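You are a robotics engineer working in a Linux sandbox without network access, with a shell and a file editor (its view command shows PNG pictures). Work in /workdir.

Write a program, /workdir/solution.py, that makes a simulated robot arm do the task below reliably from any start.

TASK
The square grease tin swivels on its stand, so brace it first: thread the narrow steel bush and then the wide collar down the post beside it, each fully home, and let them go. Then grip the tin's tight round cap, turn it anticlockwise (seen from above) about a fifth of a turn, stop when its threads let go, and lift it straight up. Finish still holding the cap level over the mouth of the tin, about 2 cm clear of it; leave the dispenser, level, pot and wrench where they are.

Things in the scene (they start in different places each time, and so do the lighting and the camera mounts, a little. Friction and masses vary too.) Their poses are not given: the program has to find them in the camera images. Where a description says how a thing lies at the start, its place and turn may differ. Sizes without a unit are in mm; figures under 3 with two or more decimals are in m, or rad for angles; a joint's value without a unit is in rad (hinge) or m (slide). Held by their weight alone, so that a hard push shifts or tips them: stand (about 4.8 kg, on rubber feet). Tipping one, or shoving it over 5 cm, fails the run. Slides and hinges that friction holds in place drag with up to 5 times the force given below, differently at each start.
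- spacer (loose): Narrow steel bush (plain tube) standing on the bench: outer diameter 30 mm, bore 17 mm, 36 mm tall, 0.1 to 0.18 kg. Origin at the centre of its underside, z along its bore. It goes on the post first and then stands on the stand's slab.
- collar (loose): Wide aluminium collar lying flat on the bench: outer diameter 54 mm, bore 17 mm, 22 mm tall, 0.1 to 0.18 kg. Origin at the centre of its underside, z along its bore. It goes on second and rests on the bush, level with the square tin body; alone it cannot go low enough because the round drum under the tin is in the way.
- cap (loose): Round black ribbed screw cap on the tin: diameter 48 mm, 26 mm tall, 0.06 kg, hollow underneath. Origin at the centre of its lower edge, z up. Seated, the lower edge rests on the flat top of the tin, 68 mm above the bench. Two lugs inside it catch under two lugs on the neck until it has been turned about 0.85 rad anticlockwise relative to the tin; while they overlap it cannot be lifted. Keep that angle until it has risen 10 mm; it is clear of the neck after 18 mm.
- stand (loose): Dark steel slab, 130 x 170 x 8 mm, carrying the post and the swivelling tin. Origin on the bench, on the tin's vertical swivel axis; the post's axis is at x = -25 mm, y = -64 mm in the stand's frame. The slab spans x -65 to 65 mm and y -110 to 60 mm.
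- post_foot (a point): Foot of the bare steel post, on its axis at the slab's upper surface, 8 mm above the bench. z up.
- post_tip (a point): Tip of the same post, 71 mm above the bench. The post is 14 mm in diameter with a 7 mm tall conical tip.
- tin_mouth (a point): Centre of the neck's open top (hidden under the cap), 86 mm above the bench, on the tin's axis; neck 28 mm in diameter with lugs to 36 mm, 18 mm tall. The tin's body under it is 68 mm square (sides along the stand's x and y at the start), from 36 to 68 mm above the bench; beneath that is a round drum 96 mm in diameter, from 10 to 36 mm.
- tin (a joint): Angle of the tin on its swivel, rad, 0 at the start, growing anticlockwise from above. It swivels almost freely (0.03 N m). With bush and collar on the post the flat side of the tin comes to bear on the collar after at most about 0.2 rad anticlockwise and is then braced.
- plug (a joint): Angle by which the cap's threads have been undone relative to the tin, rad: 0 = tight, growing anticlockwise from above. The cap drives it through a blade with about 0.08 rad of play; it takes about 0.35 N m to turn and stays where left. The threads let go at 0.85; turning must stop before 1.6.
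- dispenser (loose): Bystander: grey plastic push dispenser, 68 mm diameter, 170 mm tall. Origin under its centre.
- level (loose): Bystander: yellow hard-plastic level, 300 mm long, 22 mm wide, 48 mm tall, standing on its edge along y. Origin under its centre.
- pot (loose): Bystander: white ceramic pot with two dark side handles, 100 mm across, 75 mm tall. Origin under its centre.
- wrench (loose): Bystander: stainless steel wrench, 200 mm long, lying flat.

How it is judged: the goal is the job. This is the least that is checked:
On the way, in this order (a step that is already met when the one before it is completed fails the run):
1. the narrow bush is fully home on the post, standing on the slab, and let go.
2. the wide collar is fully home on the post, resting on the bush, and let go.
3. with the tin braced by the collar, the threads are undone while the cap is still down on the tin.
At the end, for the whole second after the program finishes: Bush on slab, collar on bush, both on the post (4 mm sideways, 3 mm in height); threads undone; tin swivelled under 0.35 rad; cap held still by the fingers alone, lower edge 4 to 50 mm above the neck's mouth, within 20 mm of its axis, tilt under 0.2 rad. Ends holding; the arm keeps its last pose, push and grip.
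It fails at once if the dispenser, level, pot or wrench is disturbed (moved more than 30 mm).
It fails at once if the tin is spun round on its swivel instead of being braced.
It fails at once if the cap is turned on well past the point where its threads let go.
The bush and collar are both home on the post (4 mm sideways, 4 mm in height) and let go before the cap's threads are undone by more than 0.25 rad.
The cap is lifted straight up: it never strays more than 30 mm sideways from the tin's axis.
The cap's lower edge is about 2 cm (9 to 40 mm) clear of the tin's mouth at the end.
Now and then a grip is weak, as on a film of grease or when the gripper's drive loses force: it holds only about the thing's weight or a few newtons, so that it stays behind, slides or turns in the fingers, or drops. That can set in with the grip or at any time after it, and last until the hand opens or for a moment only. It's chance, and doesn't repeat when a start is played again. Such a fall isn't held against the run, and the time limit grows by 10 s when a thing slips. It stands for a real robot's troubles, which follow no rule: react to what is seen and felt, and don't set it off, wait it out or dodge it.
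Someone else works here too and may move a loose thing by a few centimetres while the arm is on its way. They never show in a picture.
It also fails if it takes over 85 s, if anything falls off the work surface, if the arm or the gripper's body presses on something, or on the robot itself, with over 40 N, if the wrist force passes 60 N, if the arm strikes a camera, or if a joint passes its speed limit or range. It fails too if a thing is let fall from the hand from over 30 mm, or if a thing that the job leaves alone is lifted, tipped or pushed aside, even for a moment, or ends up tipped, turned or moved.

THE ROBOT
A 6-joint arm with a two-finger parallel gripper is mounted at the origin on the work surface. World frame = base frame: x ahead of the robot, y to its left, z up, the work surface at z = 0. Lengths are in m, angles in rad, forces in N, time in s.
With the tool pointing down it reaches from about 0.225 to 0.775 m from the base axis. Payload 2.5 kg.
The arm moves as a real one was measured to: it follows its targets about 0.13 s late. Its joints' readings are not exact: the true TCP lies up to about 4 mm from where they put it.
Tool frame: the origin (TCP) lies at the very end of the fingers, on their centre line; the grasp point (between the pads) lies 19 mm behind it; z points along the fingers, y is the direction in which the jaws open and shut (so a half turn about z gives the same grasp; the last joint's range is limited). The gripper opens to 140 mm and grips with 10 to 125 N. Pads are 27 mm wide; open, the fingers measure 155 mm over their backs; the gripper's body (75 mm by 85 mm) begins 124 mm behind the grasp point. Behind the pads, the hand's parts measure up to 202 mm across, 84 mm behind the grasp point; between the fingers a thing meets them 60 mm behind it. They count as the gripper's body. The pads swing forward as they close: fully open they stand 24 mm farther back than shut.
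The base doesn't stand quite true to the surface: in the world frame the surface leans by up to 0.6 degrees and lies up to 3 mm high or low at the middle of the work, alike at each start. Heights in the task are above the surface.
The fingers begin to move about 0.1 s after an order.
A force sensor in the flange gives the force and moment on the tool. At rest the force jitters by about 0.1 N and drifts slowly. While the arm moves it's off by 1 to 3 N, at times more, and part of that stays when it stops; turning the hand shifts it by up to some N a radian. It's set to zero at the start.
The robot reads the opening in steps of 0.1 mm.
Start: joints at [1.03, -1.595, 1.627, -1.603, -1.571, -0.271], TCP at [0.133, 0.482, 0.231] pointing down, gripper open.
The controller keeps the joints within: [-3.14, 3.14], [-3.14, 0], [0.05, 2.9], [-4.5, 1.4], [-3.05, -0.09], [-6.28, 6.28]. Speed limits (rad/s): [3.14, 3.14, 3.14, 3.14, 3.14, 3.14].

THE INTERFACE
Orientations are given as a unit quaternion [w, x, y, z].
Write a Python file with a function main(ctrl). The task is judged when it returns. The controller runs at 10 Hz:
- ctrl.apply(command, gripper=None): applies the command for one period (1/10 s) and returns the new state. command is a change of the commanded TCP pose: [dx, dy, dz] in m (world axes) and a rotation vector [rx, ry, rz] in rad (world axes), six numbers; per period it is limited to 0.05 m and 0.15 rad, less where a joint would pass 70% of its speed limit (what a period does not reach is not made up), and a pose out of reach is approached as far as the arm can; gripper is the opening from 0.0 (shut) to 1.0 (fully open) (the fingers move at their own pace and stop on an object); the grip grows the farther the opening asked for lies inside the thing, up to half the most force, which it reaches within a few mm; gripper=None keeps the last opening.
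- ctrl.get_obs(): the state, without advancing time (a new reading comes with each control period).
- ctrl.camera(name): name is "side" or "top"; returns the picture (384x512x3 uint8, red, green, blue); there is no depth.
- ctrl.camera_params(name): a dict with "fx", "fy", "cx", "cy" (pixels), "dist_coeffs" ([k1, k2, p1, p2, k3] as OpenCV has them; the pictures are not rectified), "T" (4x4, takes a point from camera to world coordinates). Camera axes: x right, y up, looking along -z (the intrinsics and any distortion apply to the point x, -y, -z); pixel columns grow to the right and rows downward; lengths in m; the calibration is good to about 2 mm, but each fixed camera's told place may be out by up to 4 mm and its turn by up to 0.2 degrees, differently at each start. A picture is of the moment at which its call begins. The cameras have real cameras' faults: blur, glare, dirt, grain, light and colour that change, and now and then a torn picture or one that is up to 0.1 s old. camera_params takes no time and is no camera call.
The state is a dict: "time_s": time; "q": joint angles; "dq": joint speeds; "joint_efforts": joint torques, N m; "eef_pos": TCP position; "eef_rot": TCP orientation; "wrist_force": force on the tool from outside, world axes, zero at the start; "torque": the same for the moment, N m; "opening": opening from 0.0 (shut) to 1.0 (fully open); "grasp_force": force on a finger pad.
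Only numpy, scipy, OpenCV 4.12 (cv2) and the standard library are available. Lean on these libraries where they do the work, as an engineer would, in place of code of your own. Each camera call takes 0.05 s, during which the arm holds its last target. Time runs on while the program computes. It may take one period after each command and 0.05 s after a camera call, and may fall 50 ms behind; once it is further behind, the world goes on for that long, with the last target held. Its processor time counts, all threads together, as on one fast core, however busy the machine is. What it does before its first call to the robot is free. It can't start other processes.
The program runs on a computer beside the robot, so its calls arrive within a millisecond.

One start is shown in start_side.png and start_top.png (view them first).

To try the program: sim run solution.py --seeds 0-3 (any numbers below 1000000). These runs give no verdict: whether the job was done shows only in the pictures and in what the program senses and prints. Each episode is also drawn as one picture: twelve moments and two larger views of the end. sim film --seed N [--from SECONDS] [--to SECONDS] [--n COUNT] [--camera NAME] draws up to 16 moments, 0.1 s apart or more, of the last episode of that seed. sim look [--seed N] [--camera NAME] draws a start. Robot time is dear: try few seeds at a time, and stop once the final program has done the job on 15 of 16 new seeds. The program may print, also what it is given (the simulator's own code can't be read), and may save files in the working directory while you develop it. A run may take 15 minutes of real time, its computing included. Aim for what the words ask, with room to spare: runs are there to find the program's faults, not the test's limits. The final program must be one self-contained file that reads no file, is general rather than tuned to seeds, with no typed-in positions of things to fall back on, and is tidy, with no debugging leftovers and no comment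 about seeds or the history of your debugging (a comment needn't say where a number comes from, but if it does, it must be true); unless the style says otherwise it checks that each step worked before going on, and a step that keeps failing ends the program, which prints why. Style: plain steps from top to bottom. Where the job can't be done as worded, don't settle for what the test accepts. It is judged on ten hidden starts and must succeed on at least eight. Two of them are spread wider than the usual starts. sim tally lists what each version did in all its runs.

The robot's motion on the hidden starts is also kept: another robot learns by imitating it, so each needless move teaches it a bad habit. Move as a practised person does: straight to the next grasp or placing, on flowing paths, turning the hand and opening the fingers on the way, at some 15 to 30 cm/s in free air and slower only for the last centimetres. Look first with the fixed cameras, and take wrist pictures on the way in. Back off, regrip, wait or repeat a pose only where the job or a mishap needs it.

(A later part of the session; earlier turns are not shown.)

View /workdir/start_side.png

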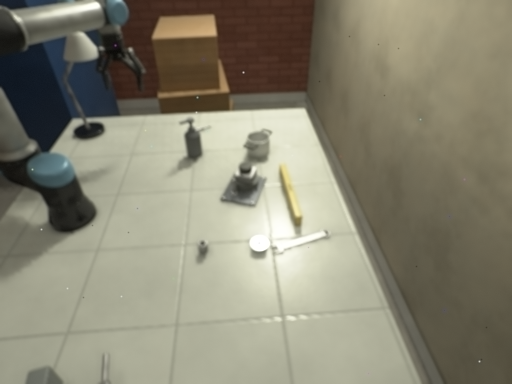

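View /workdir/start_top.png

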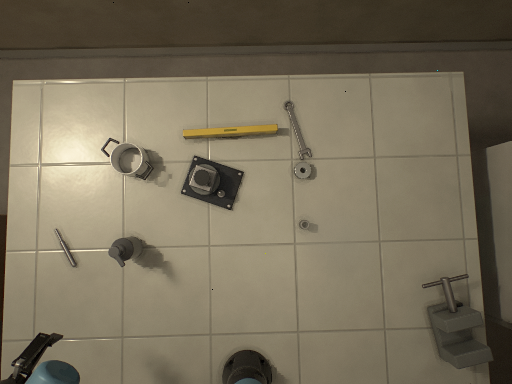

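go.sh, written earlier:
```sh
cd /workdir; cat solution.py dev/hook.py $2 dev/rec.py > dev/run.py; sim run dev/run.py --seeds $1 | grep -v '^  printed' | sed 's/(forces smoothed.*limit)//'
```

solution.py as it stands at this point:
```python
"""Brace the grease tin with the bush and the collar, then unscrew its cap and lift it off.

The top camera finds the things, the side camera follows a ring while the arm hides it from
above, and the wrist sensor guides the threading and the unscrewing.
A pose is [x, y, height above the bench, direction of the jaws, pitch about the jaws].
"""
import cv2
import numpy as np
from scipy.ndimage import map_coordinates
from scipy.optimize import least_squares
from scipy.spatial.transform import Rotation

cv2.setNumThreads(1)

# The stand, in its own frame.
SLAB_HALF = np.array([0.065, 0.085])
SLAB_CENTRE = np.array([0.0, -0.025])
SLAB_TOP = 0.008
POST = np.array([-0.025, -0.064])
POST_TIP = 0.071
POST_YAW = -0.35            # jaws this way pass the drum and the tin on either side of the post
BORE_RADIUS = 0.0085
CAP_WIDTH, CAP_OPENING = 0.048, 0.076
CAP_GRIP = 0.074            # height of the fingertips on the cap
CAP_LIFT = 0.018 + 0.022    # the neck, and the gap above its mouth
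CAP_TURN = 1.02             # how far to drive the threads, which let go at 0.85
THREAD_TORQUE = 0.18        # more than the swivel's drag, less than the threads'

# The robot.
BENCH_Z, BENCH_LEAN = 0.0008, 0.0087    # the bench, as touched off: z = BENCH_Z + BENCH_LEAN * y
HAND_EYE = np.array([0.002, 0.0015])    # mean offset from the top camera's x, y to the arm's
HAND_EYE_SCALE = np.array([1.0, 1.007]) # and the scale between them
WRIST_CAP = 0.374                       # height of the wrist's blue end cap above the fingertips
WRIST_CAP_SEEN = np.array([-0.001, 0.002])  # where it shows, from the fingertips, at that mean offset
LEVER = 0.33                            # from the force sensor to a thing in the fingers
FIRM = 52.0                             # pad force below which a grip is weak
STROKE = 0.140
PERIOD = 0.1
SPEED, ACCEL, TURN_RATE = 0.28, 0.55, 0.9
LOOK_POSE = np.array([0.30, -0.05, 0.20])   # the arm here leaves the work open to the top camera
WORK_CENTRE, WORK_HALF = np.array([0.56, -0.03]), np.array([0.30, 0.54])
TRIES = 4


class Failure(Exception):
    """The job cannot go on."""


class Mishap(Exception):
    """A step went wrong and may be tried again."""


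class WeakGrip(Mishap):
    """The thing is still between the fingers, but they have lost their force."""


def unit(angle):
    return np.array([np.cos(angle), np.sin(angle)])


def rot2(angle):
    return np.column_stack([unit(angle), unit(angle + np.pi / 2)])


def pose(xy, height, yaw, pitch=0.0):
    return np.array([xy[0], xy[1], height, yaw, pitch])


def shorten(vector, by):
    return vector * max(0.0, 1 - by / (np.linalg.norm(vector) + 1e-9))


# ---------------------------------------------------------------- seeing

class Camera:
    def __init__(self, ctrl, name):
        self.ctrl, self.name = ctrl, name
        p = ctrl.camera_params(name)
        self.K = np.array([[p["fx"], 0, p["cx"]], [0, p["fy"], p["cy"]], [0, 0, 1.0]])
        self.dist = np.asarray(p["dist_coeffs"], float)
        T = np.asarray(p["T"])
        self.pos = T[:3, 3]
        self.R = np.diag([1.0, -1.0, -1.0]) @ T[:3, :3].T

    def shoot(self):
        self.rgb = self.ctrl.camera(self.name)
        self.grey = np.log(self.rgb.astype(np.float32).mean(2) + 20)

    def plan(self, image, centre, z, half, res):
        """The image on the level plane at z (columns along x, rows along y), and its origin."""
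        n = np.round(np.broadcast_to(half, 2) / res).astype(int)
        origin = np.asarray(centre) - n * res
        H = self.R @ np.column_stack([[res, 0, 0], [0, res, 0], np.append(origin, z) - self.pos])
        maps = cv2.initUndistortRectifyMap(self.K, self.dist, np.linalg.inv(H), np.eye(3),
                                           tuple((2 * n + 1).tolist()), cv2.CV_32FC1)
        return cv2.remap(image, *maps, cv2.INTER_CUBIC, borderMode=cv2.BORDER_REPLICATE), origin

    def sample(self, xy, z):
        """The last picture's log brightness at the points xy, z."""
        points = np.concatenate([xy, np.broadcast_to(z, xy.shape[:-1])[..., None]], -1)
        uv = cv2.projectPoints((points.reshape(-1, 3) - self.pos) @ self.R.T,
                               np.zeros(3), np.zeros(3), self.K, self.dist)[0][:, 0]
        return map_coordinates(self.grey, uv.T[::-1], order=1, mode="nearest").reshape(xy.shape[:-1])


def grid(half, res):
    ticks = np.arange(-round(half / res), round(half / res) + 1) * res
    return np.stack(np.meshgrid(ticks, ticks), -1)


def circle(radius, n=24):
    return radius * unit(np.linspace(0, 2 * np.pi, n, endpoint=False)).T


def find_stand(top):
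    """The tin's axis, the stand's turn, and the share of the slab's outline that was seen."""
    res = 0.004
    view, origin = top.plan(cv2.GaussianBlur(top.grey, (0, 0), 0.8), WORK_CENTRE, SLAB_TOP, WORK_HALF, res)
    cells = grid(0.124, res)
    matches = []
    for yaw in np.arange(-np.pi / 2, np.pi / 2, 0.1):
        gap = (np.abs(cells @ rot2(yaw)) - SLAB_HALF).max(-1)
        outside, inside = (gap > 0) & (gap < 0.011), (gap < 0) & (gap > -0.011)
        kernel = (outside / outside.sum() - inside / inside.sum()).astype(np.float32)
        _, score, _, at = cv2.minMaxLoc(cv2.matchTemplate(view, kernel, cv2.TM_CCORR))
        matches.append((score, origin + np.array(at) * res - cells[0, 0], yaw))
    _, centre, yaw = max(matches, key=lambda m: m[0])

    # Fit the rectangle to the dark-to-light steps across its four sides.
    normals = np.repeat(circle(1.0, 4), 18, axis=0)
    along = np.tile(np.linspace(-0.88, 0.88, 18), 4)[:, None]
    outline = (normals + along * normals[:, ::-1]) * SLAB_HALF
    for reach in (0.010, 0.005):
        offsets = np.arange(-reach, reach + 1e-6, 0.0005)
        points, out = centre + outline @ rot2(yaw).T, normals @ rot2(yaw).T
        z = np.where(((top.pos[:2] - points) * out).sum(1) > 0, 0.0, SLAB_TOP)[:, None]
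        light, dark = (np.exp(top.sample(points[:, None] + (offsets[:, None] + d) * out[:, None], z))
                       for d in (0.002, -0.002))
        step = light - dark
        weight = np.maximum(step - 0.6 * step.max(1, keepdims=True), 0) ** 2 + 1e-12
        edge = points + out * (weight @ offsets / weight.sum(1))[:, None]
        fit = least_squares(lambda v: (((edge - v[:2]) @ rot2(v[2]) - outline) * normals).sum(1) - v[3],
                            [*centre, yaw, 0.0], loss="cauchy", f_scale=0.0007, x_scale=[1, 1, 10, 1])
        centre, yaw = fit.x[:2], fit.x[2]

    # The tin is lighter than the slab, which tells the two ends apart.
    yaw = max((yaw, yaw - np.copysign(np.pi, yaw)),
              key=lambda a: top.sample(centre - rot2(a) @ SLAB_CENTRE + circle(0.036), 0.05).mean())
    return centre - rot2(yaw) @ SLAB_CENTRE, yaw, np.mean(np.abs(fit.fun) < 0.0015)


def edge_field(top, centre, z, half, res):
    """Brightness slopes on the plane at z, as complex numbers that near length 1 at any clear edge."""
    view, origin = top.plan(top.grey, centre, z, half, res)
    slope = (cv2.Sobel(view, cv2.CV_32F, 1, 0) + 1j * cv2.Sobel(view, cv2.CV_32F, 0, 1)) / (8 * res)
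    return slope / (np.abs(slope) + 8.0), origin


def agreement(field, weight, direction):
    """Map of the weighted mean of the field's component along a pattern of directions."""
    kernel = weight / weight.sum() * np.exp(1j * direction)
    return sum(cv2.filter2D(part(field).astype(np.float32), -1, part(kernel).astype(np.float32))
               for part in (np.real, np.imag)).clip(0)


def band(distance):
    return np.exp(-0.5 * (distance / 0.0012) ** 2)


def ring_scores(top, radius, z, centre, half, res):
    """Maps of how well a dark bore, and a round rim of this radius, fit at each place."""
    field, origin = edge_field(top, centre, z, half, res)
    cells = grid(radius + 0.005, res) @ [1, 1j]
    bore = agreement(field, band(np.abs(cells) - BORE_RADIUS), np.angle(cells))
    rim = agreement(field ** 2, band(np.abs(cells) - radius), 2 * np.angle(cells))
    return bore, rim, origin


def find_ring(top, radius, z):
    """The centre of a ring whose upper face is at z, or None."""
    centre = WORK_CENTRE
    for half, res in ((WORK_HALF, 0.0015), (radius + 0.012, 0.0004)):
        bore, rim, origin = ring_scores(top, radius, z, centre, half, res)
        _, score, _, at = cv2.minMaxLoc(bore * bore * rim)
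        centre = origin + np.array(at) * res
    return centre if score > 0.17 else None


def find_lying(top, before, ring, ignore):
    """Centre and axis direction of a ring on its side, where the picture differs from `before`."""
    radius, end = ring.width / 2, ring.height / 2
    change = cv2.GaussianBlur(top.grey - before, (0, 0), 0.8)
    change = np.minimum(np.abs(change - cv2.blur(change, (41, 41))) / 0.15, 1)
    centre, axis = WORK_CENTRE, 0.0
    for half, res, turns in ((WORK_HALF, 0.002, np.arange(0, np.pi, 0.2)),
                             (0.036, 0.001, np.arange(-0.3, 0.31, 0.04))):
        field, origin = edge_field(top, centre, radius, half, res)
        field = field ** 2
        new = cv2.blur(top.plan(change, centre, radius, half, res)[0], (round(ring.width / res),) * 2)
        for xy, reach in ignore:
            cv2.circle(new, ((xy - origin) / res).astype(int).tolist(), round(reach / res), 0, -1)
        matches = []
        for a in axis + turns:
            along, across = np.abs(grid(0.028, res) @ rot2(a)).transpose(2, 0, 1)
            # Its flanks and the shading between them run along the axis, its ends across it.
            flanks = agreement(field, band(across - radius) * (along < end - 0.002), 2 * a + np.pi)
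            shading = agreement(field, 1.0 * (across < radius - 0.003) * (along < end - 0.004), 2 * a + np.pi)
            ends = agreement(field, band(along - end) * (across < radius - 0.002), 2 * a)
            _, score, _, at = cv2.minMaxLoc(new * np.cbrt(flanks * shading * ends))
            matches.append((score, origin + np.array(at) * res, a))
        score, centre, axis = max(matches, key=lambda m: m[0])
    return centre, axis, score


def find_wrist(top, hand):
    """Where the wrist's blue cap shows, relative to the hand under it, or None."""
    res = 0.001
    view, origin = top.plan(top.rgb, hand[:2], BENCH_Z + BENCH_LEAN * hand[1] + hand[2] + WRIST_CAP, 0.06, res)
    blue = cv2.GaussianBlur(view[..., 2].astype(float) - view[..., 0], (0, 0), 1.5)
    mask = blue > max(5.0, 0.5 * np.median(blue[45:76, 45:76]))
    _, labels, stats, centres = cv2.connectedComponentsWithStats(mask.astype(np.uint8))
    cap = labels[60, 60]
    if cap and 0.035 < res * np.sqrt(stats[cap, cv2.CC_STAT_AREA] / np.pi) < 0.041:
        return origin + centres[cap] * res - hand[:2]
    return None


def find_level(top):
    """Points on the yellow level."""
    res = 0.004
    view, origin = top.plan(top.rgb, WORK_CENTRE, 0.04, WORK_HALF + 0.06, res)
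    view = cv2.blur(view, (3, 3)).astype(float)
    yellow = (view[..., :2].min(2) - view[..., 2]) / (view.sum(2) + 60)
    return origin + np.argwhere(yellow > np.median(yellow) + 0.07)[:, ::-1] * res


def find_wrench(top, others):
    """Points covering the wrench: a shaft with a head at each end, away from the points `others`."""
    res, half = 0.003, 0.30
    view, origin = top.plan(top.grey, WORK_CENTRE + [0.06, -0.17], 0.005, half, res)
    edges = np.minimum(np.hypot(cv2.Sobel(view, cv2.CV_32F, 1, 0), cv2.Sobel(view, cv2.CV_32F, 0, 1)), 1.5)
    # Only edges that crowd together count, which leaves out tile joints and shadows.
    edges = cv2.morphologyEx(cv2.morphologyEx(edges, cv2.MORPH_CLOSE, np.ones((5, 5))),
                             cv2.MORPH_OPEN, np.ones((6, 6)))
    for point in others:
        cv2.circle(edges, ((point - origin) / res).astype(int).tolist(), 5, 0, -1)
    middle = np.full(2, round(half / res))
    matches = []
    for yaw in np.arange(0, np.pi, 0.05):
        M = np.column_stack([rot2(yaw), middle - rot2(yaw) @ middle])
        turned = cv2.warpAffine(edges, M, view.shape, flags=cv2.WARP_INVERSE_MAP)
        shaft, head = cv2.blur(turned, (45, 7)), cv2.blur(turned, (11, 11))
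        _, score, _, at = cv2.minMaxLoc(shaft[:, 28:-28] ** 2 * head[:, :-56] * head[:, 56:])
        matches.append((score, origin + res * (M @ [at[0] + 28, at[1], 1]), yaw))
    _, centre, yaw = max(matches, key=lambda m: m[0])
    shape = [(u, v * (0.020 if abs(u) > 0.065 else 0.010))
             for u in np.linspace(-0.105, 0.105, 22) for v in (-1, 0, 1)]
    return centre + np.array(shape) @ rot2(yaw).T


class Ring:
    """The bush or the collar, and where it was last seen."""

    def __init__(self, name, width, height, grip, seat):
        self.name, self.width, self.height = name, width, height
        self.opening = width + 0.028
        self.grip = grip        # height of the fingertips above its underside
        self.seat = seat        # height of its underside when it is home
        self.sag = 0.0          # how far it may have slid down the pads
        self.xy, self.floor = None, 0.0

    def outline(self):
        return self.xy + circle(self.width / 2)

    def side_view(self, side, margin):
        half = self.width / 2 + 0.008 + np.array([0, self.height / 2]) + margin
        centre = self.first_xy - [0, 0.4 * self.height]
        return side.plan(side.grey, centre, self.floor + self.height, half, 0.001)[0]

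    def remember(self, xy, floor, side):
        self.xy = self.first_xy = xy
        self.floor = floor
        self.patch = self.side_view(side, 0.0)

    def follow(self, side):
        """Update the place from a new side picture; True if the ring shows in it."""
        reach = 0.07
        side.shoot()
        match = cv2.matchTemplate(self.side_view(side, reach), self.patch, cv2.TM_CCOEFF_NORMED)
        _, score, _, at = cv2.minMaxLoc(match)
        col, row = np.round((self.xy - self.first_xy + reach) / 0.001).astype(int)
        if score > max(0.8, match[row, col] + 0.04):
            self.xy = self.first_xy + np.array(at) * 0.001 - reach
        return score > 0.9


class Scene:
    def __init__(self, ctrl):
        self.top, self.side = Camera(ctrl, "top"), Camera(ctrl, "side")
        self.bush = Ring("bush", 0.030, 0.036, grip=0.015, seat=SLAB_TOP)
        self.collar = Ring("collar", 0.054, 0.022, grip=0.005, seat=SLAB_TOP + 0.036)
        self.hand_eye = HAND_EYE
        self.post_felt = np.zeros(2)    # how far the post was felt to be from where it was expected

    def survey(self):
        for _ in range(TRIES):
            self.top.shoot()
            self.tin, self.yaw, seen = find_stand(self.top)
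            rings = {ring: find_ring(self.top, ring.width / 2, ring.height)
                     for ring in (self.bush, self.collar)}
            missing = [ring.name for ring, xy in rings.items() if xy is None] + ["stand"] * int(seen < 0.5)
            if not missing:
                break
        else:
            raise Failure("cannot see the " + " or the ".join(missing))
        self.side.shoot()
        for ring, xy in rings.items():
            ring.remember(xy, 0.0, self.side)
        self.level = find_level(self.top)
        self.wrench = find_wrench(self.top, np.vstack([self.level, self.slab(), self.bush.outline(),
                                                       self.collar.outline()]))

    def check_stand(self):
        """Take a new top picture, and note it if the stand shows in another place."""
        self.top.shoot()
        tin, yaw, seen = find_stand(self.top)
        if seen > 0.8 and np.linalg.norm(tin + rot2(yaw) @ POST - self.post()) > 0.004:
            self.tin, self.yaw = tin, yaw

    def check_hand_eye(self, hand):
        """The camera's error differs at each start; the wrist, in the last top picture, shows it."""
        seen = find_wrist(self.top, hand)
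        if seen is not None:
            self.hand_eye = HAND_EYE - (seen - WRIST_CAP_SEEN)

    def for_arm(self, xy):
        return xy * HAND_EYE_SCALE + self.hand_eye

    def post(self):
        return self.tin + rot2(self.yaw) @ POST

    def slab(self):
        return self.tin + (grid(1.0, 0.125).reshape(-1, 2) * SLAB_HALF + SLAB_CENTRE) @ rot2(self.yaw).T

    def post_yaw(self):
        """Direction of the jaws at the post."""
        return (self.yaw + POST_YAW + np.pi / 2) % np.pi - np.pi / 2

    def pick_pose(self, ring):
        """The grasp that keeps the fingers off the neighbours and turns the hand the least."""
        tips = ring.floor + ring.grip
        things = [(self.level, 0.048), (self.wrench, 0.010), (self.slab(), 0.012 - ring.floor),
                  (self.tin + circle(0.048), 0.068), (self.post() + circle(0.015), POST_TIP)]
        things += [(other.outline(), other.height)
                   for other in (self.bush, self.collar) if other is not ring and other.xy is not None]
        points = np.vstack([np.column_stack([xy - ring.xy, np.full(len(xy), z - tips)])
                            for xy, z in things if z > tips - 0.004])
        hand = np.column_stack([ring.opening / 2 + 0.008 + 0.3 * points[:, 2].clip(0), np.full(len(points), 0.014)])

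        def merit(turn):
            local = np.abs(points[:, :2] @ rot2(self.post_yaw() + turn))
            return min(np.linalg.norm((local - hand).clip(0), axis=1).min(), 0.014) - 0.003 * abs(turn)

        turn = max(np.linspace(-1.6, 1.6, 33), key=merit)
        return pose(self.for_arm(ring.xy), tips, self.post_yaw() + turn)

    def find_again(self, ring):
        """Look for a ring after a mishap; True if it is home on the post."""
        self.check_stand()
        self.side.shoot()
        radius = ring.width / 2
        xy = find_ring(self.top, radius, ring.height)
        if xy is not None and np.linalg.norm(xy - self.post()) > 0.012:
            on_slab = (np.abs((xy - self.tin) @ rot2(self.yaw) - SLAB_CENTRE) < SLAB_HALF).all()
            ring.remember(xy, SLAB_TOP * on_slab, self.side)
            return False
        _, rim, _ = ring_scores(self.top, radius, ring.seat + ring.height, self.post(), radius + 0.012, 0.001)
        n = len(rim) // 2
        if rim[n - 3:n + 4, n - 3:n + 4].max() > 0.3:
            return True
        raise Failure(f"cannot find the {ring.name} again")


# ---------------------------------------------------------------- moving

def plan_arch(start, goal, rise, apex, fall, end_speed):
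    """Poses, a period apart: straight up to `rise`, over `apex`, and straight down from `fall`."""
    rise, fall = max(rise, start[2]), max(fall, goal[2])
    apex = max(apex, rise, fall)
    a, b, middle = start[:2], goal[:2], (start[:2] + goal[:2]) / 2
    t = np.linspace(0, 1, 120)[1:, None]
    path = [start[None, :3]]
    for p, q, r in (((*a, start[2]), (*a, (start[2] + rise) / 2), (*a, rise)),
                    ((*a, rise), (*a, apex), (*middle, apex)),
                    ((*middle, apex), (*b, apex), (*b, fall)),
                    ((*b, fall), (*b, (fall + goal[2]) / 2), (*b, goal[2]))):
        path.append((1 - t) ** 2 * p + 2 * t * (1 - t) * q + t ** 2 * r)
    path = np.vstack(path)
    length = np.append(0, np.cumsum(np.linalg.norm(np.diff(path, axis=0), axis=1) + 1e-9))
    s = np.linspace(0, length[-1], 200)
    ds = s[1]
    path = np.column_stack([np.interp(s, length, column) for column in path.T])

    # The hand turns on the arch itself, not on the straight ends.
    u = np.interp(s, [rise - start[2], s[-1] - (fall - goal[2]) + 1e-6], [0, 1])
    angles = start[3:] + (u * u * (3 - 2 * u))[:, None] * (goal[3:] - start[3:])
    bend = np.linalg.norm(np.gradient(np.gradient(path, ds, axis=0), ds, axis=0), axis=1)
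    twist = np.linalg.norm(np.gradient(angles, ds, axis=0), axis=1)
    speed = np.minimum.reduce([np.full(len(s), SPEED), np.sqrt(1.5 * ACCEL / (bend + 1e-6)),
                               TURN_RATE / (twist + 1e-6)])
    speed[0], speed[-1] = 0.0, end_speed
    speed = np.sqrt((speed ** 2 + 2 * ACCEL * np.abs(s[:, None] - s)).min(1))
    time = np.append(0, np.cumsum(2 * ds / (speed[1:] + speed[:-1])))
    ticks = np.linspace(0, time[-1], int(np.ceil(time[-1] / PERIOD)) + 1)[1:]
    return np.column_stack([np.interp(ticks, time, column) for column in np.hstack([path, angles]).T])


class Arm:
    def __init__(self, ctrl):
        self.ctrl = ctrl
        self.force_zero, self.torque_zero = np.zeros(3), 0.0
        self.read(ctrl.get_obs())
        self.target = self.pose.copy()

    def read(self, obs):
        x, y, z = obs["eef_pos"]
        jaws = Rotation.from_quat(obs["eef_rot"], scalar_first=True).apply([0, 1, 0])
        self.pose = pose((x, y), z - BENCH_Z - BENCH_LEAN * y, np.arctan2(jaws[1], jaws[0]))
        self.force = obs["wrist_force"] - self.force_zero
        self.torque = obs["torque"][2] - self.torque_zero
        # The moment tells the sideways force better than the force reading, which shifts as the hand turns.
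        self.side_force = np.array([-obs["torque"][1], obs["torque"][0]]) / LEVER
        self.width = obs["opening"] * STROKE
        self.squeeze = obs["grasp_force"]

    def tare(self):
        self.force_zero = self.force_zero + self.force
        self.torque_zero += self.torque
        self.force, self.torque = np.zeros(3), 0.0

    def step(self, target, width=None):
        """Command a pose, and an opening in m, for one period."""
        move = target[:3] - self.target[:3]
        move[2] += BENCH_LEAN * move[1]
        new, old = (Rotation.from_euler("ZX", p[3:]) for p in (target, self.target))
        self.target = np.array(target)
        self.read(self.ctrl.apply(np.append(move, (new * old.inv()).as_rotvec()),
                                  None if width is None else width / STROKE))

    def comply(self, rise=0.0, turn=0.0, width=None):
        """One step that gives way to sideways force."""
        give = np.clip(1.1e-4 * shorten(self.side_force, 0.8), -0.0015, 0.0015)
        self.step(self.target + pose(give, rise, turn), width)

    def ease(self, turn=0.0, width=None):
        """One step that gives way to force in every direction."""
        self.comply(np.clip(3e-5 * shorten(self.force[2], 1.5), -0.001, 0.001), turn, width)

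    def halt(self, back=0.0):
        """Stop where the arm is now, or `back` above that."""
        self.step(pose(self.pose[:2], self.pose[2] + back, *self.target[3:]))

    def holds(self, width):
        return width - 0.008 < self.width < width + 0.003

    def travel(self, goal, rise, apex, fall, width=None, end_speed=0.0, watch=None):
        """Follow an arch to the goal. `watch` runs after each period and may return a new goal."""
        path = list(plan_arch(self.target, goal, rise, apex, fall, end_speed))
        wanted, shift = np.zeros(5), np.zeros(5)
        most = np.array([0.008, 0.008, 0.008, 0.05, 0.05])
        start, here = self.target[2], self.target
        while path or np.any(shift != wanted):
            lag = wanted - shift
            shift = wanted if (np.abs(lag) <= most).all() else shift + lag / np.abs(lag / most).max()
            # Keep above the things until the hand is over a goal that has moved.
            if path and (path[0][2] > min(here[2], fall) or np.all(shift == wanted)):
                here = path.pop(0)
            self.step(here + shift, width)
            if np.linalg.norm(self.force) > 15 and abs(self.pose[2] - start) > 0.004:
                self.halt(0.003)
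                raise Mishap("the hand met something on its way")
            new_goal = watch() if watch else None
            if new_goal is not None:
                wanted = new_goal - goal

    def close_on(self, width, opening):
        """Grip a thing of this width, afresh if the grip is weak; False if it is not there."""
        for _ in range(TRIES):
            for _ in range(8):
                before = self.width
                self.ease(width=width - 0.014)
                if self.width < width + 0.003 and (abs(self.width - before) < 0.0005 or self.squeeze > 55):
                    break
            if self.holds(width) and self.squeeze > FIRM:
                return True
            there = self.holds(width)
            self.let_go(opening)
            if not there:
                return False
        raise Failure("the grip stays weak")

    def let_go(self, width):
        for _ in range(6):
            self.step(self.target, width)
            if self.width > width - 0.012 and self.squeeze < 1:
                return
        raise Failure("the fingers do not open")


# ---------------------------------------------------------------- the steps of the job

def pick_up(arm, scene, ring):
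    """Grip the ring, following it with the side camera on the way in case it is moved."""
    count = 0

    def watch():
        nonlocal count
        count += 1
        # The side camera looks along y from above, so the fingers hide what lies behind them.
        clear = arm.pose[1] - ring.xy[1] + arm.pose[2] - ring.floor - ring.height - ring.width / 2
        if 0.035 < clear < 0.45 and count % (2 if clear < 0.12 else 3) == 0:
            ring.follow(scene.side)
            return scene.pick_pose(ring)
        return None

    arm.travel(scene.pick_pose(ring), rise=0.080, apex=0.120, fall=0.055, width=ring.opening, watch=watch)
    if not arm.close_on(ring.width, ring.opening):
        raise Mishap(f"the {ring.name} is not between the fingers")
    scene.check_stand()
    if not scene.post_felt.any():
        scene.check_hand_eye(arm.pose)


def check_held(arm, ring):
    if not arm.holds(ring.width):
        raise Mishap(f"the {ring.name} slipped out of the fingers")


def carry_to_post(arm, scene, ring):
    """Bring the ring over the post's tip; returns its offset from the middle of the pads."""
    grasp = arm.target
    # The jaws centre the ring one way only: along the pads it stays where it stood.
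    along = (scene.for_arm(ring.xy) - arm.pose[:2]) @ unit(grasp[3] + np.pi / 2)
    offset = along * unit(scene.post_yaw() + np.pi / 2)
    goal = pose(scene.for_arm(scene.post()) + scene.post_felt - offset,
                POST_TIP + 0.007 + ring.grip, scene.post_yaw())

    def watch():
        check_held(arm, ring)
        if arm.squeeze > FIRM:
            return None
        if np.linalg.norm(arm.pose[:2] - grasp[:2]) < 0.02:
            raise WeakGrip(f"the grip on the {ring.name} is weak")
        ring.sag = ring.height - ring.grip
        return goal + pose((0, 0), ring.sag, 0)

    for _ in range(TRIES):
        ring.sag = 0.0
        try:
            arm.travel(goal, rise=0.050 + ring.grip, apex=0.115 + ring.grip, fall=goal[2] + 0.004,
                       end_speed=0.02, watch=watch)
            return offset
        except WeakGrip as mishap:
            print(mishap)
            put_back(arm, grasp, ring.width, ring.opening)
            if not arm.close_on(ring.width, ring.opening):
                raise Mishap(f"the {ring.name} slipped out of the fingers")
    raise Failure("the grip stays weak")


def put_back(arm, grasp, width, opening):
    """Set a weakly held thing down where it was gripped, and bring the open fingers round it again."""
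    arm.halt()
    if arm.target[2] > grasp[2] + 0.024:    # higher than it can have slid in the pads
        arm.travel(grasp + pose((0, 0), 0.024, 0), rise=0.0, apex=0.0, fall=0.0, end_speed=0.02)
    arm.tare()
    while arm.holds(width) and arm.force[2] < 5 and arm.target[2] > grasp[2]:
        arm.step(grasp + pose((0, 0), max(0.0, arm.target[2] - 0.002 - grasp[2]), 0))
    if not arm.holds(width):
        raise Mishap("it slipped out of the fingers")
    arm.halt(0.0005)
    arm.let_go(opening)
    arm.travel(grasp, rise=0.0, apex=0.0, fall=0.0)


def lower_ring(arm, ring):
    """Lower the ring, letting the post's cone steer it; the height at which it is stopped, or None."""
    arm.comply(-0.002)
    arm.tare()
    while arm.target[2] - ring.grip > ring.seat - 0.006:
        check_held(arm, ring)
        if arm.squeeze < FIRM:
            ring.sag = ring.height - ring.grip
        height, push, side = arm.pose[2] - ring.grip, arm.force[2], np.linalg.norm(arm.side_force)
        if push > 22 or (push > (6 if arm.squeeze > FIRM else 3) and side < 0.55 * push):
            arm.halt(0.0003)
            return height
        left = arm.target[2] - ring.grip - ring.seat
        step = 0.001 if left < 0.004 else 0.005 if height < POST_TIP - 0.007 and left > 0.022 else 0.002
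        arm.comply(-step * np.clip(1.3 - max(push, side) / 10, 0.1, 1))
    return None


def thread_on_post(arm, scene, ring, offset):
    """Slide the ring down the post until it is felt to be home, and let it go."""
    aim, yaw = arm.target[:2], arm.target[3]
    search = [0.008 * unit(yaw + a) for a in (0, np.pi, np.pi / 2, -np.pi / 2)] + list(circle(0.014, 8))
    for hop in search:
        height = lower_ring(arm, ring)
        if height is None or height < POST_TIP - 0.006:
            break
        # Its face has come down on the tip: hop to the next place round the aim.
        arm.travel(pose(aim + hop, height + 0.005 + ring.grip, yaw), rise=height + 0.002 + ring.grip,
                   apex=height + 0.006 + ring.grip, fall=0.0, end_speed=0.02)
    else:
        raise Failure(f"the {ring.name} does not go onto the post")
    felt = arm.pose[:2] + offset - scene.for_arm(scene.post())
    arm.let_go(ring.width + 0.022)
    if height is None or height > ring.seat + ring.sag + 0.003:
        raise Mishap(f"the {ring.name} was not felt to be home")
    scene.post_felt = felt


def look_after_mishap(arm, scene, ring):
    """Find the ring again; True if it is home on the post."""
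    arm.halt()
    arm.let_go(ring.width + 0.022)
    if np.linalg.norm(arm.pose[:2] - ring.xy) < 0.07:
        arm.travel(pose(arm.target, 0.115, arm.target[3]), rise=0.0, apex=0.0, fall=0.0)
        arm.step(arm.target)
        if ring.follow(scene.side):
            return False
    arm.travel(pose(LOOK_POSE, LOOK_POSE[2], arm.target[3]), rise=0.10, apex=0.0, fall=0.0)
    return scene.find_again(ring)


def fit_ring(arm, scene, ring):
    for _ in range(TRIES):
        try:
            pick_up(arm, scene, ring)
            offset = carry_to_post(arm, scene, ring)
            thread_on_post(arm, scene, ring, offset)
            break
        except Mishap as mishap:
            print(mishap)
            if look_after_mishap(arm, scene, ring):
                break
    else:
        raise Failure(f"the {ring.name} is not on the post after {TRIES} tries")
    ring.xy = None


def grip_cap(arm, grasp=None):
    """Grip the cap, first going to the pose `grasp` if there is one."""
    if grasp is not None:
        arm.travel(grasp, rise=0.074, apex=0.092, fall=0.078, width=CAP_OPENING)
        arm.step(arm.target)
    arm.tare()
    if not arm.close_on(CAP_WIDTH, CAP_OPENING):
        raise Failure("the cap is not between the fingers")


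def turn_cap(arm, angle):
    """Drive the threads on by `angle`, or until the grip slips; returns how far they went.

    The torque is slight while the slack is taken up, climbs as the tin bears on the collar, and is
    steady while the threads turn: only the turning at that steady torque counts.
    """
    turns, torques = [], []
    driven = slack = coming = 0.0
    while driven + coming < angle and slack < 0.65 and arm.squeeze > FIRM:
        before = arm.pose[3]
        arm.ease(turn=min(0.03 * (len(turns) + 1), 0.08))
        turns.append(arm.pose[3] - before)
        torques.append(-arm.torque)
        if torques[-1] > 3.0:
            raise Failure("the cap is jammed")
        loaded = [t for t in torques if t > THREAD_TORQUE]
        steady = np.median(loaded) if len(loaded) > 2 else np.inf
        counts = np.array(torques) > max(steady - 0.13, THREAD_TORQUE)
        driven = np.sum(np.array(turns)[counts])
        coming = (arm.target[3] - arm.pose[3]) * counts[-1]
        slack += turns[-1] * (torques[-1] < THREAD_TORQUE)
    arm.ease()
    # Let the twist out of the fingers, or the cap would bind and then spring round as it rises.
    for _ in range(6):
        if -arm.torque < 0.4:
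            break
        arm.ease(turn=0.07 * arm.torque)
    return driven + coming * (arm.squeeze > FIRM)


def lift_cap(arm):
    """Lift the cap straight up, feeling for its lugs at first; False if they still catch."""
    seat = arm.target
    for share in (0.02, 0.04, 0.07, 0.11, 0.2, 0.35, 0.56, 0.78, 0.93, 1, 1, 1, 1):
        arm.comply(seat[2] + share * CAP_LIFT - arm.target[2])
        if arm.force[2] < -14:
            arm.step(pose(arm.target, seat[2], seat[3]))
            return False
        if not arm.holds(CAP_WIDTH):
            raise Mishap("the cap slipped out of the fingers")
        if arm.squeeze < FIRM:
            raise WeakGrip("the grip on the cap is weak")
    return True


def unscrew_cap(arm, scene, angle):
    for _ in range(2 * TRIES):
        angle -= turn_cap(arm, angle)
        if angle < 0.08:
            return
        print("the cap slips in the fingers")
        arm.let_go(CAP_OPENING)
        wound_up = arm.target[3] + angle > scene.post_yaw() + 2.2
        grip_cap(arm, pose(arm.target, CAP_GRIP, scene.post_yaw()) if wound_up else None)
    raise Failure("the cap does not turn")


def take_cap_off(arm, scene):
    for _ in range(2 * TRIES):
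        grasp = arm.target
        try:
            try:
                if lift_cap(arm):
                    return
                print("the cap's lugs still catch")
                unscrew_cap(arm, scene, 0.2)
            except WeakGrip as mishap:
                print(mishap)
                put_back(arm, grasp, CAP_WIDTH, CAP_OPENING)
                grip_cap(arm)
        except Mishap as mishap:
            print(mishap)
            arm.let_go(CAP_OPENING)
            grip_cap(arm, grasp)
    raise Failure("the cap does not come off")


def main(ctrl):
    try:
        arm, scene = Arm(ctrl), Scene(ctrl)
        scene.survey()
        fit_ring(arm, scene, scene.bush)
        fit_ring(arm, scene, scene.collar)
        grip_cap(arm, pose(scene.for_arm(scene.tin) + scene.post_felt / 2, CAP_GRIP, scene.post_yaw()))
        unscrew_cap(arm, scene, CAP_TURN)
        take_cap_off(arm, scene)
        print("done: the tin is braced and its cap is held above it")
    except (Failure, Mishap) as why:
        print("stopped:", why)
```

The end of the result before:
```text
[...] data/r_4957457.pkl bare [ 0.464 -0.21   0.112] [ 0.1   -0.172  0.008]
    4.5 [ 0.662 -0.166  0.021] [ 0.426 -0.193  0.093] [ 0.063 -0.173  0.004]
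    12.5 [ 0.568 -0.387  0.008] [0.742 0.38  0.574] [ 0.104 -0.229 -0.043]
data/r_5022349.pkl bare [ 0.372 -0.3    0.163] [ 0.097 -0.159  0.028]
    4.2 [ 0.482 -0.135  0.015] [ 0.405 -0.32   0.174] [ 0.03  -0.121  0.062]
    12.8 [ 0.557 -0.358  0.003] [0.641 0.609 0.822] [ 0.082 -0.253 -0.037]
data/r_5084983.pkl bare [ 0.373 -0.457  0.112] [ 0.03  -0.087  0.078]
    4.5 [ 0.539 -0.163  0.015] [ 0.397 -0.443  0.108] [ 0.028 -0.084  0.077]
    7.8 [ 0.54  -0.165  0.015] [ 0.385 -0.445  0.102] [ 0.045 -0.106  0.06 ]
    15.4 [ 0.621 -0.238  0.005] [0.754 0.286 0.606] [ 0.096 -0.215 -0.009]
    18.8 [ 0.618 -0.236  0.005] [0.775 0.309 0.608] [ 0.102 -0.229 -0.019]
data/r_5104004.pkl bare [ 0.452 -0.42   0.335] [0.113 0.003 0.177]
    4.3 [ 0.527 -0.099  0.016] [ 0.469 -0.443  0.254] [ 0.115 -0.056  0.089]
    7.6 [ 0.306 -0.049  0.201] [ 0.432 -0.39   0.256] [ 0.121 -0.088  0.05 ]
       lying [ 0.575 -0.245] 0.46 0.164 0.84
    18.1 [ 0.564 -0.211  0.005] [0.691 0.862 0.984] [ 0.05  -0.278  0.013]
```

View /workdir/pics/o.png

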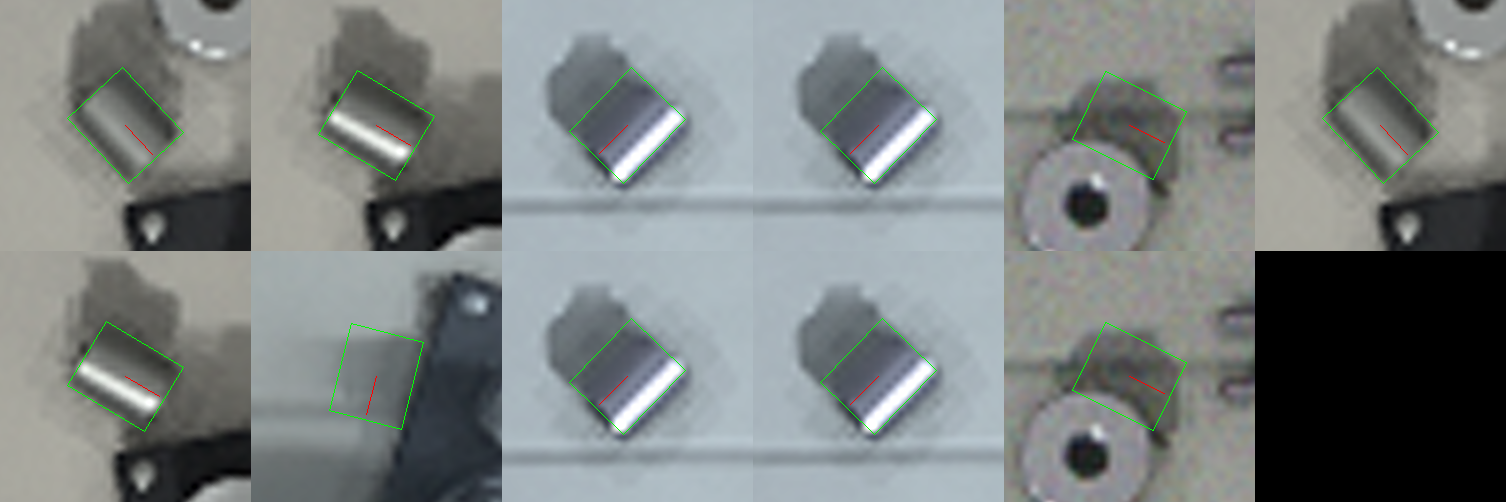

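```bash
cd /workdir; python3 - <<'E'
s=open('solution.py').read()
def rep(a,b):
    global s
    assert s.count(a)==1,(a,s.count(a));s=s.replace(a,b)
def cut(a,b,new):
    global s
    i=s.index(a);j=s.index(b,i);s=s[:i]+new+s[j:]
rep('''    """Centre and axis direction of a ring on its side, where the picture differs from `before`."""''',
'''    """Centre and axis direction of a ring on its side where the picture differs from `before`, or None."""''')
rep("    return centre, axis, score\n","    return (centre, axis) if score > 0.25 else None\n")
rep("CAP_TURN = 1.02 ","CAP_TURN = 1.06 ")
rep("        self.xy, self.floor = None, 0.0\n","        self.xy, self.floor = None, 0.0\n        self.axis = None        # direction of its bore while it lies on its side\n        self.grasp = None       # pose of the hand when it was last gripped\n")
rep("        self.floor = floor\n","        self.floor, self.axis = floor, None\n")
rep("return score > 0.9\n","return score > 0.93\n")
rep('''        self.side.shoot()
        for ring, xy in rings.items():''','''        self.first_picture = self.top.grey
        self.side.shoot()
        for ring, xy in rings.items():''')
cut("    def pick_pose(self","# ---------------------------------------------------------------- moving",'''    def obstacles(self, ring):
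        """Rows of x, y and height for the things that the hand must miss when it handles this ring."""
        things = [(self.level, 0.048), (self.wrench, 0.010), (self.tin + circle(0.048), 0.068),
                  (self.tin + circle(CAP_WIDTH / 2), 0.094), (self.post() + circle(0.015), POST_TIP)]
        things += [(self.slab(), 0.012)] if ring.floor == 0 else []
        things += [(other.outline(), other.height)
                   for other in (self.bush, self.collar) if other is not ring and other.xy is not None]
        return np.vstack([np.column_stack([xy, np.full(len(xy), z)]) for xy, z in things])

    def room(self, ring, grasp):
        """The gap, up to what is enough, between the open hand at this grasp and the nearest thing."""
        points = self.obstacles(ring) - grasp[:3]
        points = points[points[:, 2] > -0.004 - 0.014 * abs(np.sin(grasp[4]))]
        up = points[:, 2].clip(0)
        lean = -up * np.tan(grasp[4]) / 2
        across, along = (points[:, :2] @ rot2(grasp[3])).T
        gaps = [np.abs(across) - (ring.opening / 2 + 0.008 + 0.3 * up), np.abs(along - lean) - (0.014 + np.abs(lean))]
        return min(np.hypot(*np.clip(gaps, 0, None)).min(), 0.014)

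    def pick_pose(self, ring):
        """The grasp that keeps the fingers off the neighbours and turns the hand the least."""
        grasps = [pose(self.for_arm(ring.xy), ring.floor + ring.grip, self.post_yaw() + turn)
                  for turn in np.linspace(-1.6, 1.6, 33)]
        return max(grasps, key=lambda g: self.room(ring, g) - 0.003 * abs(g[3] - self.post_yaw()))

    def free_spot(self, ring):
        """An empty place on the near part of the bench."""
        spots = WORK_CENTRE - [0.10, 0.10] + grid(0.08, 0.02).reshape(-1, 2)
        gaps = np.linalg.norm(spots[:, None] - self.obstacles(ring)[:, :2], axis=2).min(1)
        return spots[np.argmax(np.minimum(gaps, 0.08) - 0.05 * spots[:, 0])]

    def floor_at(self, xy):
        return SLAB_TOP * (np.abs((xy - self.tin) @ rot2(self.yaw) - SLAB_CENTRE) < SLAB_HALF).all()

    def find_again(self, ring):
        """Look for a ring with the arm out of the way; True if it is down on the post."""
        radius = ring.width / 2
        for _ in range(TRIES):
            self.check_stand()
            _, rim, _ = ring_scores(self.top, radius, ring.seat + ring.height, self.post(), 0.04, 0.001)
            if rim[37:44, 37:44].max() > 0.54:
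                return True
            xy = find_ring(self.top, radius, ring.height)
            if xy is not None:
                self.side.shoot()
                ring.remember(xy, self.floor_at(xy), self.side)
                return False
            if ring is self.bush:
                lying = find_lying(self.top, self.first_picture, ring, LOOK_POSE[:2] - [0.05, 0])
                if lying:
                    ring.xy, ring.axis = lying
                    ring.floor = self.floor_at(ring.xy)
                    return False
        raise Failure(f"cannot find the {ring.name} again")


''')
rep("def find_lying(top, before, ring, ignore):","def find_lying(top, before, ring, hand):")
rep('''        for xy, reach in ignore:
            cv2.circle(new, ((xy - origin) / res).astype(int).tolist(), round(reach / res), 0, -1)
''','''        cv2.circle(new, ((hand - origin) / res).astype(int).tolist(), round(0.1 / res), 0, -1)
''')
cut("        self.force_zero, self.torque_zero = np","    def step(self",'''        self.zero = np.zeros(6)
        self.read(ctrl.get_obs())
        self.target = self.pose.copy()

    def read(self, obs):
        self.obs = obs
        x, y, z = obs["eef_pos"]
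        jaws = Rotation.from_quat(obs["eef_rot"], scalar_first=True).apply([0, 1, 0])
        self.pose = pose((x, y), z - BENCH_Z - BENCH_LEAN * y, np.arctan2(jaws[1], jaws[0]))
        self.force, moment = np.split(np.append(obs["wrist_force"], obs["torque"]) - self.zero, 2)
        self.drag = -moment[2]      # torque against turning anticlockwise
        # The moment tells the sideways force better than the force reading, which shifts as the hand turns.
        self.side_force = np.array([-moment[1], moment[0]]) / LEVER
        self.width = obs["opening"] * STROKE
        self.squeeze = obs["grasp_force"]

    def tare(self):
        self.zero = np.append(self.obs["wrist_force"], self.obs["torque"])
        self.read(self.obs)

''')
rep("        start, here = self.target[2], self.target\n","        start, here, usual = self.pose, self.target, self.force\n")
rep('''            if np.linalg.norm(self.force) > 15 and abs(self.pose[2] - start) > 0.004:
                self.halt(0.003)
                raise Mishap("the hand met something on its way")
''','''            if np.linalg.norm(self.pose[:3] - start[:3]) < 0.004:
                usual = self.force      # still leaving whatever it was touching
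            if np.linalg.norm(self.force - usual) > 12:
                self.halt(0.003)
                raise Mishap("the hand met something on its way")
            usual = usual + 0.2 * (self.force - usual)
''')
rep("torques.append(-arm.torque)","torques.append(arm.drag)")
rep('''    for _ in range(6):
        if -arm.torque < 0.4:
            break
        arm.ease(turn=0.07 * arm.torque)''','''    for _ in range(6):
        if arm.drag < 0.27:
            break
        arm.ease(turn=-0.075 * arm.drag)''')
rep("arm.force[2] < -14","arm.force[2] < -19")
rep('''    scene.check_stand()
    if not scene.post_felt''','''    scene.check_stand()
    if not scene.post_felt''')
rep('''width=ring.opening, watch=watch)
    if not arm''','''width=ring.opening, watch=watch)
    ring.grasp = arm.target
    if not arm''')
rep("    grasp = arm.target\n    # The jaws","    grasp = ring.grasp\n    # The jaws")
rep('''        arm.travel(grasp + pose((0, 0), 0.024, 0), rise=0.0, apex=0.0, fall=0.0, end_speed=0.02)
''','''        far = np.linalg.norm(arm.target[:2] - grasp[:2]) > 0.04
        arm.travel(grasp + pose((0, 0), 0.024, 0), rise=0.0, apex=0.13 * far, fall=0.07 * far, end_speed=0.02)
''')
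rep('Set a weakly held thing down','Set a thing down')
rep('raise Mishap("it slipped out of the fingers")','raise Mishap("it dropped before it was set down")')
rep('raise Failure(f"the {ring.name} does not go onto the post")','raise Mishap(f"the {ring.name} does not go onto the post")')
cut("def look_after_mishap","def grip_cap",'''def stand_up(arm, scene, ring):
    """Grip a fallen ring with the hand leaning one way, and set it down with the hand leaning the other."""
    def round_middle(xy, height, yaw, pitch):
        """The pose that has this point just inside the ends of the pads."""
        return pose(xy + 0.004 * np.sin(pitch) * unit(yaw + np.pi / 2), height - 0.004 * np.cos(pitch), yaw, pitch)

    def merit(grasp):
        wrist = np.linalg.norm(grasp[:2] - 0.32 * np.sin(grasp[4]) * unit(grasp[3] + np.pi / 2))
        return scene.room(ring, grasp) - max(0.0, wrist - 0.70) - 0.01 * wrist

    across = ring.axis % np.pi - np.pi / 2
    ring.grasp = max((round_middle(scene.for_arm(ring.xy), ring.floor + ring.width / 2, yaw, -0.6)
                      for yaw in (across, across - np.copysign(np.pi, across))), key=merit)
    arm.travel(ring.grasp, rise=0.10, apex=0.15, fall=0.07, width=ring.opening)
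    arm.step(arm.target)
    arm.tare()
    if not arm.close_on(ring.width, ring.opening):
        raise Mishap(f"the {ring.name} is not between the fingers")
    ring.floor = 0.0
    ring.grasp = round_middle(scene.free_spot(ring), ring.height / 2, 0.0, np.pi / 2 - 0.6)
    arm.travel(ring.grasp + pose((0, 0), 0.012, 0), rise=0.09, apex=0.13, fall=0.09, end_speed=0.02,
               watch=lambda: check_held(arm, ring))
    set_down(arm, ring.grasp - pose((0, 0), 0.004, 0), ring.width, ring.opening)


def look_again(arm, scene, ring):
    """Free the hand and find the ring; True if it is down on the post."""
    arm.halt()
    arm.let_go(ring.width + 0.022)
    if ring.axis is None and np.linalg.norm(arm.pose[:2] - ring.xy) < 0.07:
        arm.travel(pose(arm.target, 0.115, arm.target[3]), rise=0.0, apex=0.0, fall=0.0)
        arm.step(arm.target)
        if ring.follow(scene.side):
            return False
    arm.travel(pose(LOOK_POSE, LOOK_POSE[2], scene.post_yaw()), rise=0.10, apex=0.0, fall=0.0)
    return scene.find_again(ring)


def fit_ring(arm, scene, ring):
    for _ in range(TRIES + 2):
        try:
            if ring.axis is None:
                pick_up(arm, scene, ring)
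                offset = carry_to_post(arm, scene, ring)
                thread_on_post(arm, scene, ring, offset)
                break
            print(f"the {ring.name} has fallen over")
            stand_up(arm, scene, ring)
        except Mishap as mishap:
            print(mishap)
            if arm.holds(ring.width) and arm.squeeze > 10:
                with suppress(Mishap):
                    put_back(arm, ring.grasp, ring.width, ring.opening)
        if look_again(arm, scene, ring):
            break
    else:
        raise Failure(f"the {ring.name} is still not on the post")
    ring.xy = None


''')
cut("def put_back","def lower_ring",'''def set_down(arm, lowest, width, opening):
    """Lower the thing in the fingers until it touches or the hand is at `lowest`, and let it go."""
    arm.tare()
    while arm.holds(width) and arm.force[2] < 5 and arm.target[2] > lowest[2]:
        arm.step(raised(lowest, max(0.0, arm.target[2] - 0.002 - lowest[2])))
    if not arm.holds(width):
        raise Mishap("it dropped before it was set down")
    if arm.force[2] >= 5:
        arm.halt(0.0005)
    arm.let_go(opening)


def put_back(arm, grasp, width, opening):
    """Set a thing down where it was gripped, and bring the open fingers round it again."""
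    arm.halt()
    if arm.target[2] > grasp[2] + 0.024:    # higher than it can have slid in the pads
        far = np.linalg.norm(arm.target[:2] - grasp[:2]) > 0.04
        arm.travel(raised(grasp, 0.024), apex=0.13 * far, fall=0.07 * far, end_speed=0.02)
    set_down(arm, grasp, width, opening)
    if arm.target[2] > grasp[2] + 0.001:
        arm.travel(grasp)


''')
rep("def shorten(",'''def raised(p, by):
    return p + np.array([0, 0, by, 0, 0])


def shorten(''')
rep("goal + pose((0, 0), ring.sag, 0)","raised(goal, ring.sag)")
rep("ring.grasp + pose((0, 0), 0.012, 0)","raised(ring.grasp, 0.012)")
rep("ring.grasp - pose((0, 0), 0.004, 0)","raised(ring.grasp, -0.004)")
rep("def travel(self, goal, rise, apex, fall, width","def travel(self, goal, rise=0.0, apex=0.0, fall=0.0, width")
s=s.replace(", rise=0.0, apex=0.0, fall=0.0)",")").replace(", apex=0.0, fall=0.0)",")").replace("ring.grip, fall=0.0, end","ring.grip, end")
rep("import cv2\n","from contextlib import suppress\n\nimport cv2\n")
open('solution.py','w').write(s)
E
cat > dev/d1.py <<'E'
_WHO=('bush',);_AT={4826413:8,4715036:14,4740551:9,4798241:10}
E
bash dev/go.sh 5,7,4,11 "dev/d1.py dev/drop.py"
```

```text
seed 5: ran (40.86 s, 0.96 s of it while the program computed)
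  peaks : {'wrist_N': 30.98, 'joint_speed': 0.49}
    4.9 pick bush [638.4, -204.0] moved [0.0, 0.0] yaw -0.5 -0.5 w 25.4 he [2.7, 2.5] seen [-1.7, 1.0]
    FORCED DROP [ 0.638 -0.195  0.091 -0.504  0.   ]
    the bush slipped out of the fingers
    the bush has fallen over
    21.3 pick bush [377.4, -145.2] moved [0.0, 0.0] yaw -0.5 -0.5 w 26.7 he [2.7, -0.2] seen [-1.7, 3.7]
    26.2 lower bush 8.9 off [5.1, 3.6] post [553.0, 60.5]
       felt [0.8, 0.6] inhand [-1.5, -2.7]
    29.9 pick collar [369.5, -270.4] moved [0.0, 0.0] yaw -0.5 -0.5 w 49.7 he [2.7, -0.2] seen [-2.0, 3.4]
    34.1 lower collar 45.3 off [4.1, 1.4] post [553.0, 60.5]
       felt [1.5, 1.6] inhand [0.2, 0.3]
    35.8 cap err [1.1, 0.7] side [-0.8 -0.1]
    38.2 turn 1.06 yaw 1.28 off [0.2, 1.3] tin [587.5, 119.9] tq 1.04
    done: the tin is braced and its cap is held above it
    key 4826413
seed 7: stopped at 13.54 s: the force at the wrist passed 60 N (13.54 s, 0.95 s of it while the program computed)
  peaks : {'wrist_N': 64.17, 'joint_speed': 0.36}
    4.9 pick bush [396.5, -322.1] moved [0.0, 0.0] yaw -0.54 -0.54 w 26.0 he [2.7, 1.6] seen [-1.7, 1.9]
    FORCED DROP [ 0.484 -0.198  0.129 -0.541  0.   ]
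    the bush slipped out of the fingers
    the bush has fallen over
seed 4: ran (37.8 s, 0.95 s of it while the program computed)
  peaks : {'wrist_N': 25.59, 'joint_speed': 0.44}
    4.5 pick bush [414.1, -210.4] moved [0.0, 0.0] yaw -0.65 -0.65 w 25.6 he [3.9, -3.0] seen [-2.9, 6.5]
    FORCED DROP [ 0.424 -0.19   0.109 -0.647  0.   ]
    the bush slipped out of the fingers
    the bush has fallen over
    20.0 pick bush [377.4, -201.4] moved [0.0, 0.0] yaw -0.65 -0.65 w 26.0 he [3.6, -3.4] seen [-2.6, 6.9]
    24.6 lower bush 8.8 off [5.3, -1.6] post [473.8, -32.4]
       felt [1.0, 1.1] inhand [-0.7, -0.9]
    27.4 pick collar [516.9, -211.5] moved [0.0, 0.0] yaw -0.65 -0.65 w 50.4 he [3.6, -3.4] seen [-3.5, 5.5]
    31.0 lower collar 45.3 off [5.0, -2.6] post [473.8, -32.4]
       felt [1.4, 1.0] inhand [-0.0, -0.0]
    32.7 cap err [0.8, 0.5] side [-4.7  0.7]
    35.1 turn 1.06 yaw 1.3 off [0.4, 2.2] tin [516.4, 21.5] tq 0.96
    done: the tin is braced and its cap is held above it
    key 4740551
seed 11: ran (38.84 s, 0.94 s of it while the program computed)
  peaks : {'wrist_N': 23.31, 'joint_speed': 0.49}
    4.9 pick bush [534.9, -252.0] moved [0.0, 0.0] yaw -0.55 -0.55 w 25.5 he [5.6, 2.5] seen [-4.6, 1.0]
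    FORCED DROP [ 0.524 -0.213  0.119 -0.55   0.   ]
    the bush slipped out of the fingers
    the bush has fallen over
    20.7 pick bush [374.4, -205.5] moved [0.0, 0.0] yaw -0.55 -0.55 w 26.4 he [6.6, 1.8] seen [-5.6, 1.7]
    25.3 lower bush 8.8 off [8.0, 2.2] post [467.5, -51.2]
       felt [1.0, 0.2] inhand [-0.3, -0.6]
    28.2 pick collar [688.6, -84.4] moved [0.0, 0.0] yaw -0.95 -0.55 w 49.2 he [6.6, 1.8] seen [-4.5, 1.0]
    32.0 lower collar 44.8 off [8.6, 1.5] post [467.5, -51.2]
       felt [1.8, -0.1] inhand [-0.1, -0.2]
    33.7 cap err [1.2, -0.2] side [-1.9  0.5]
    36.1 turn 1.06 yaw 1.28 off [0.6, -0.0] tin [504.7, 6.6] tq 1.09
    done: the tin is braced and its cap is held above it
    key 4798241
seed 4 drawn, picture: /workdir/pics/film_35_4.png
seed 5 drawn, picture: /workdir/pics/film_35_5.png
seed 7 drawn, picture: /workdir/pics/film_35_7.png
seed 11 drawn, picture: /workdir/pics/film_35_11.png
4 run
```

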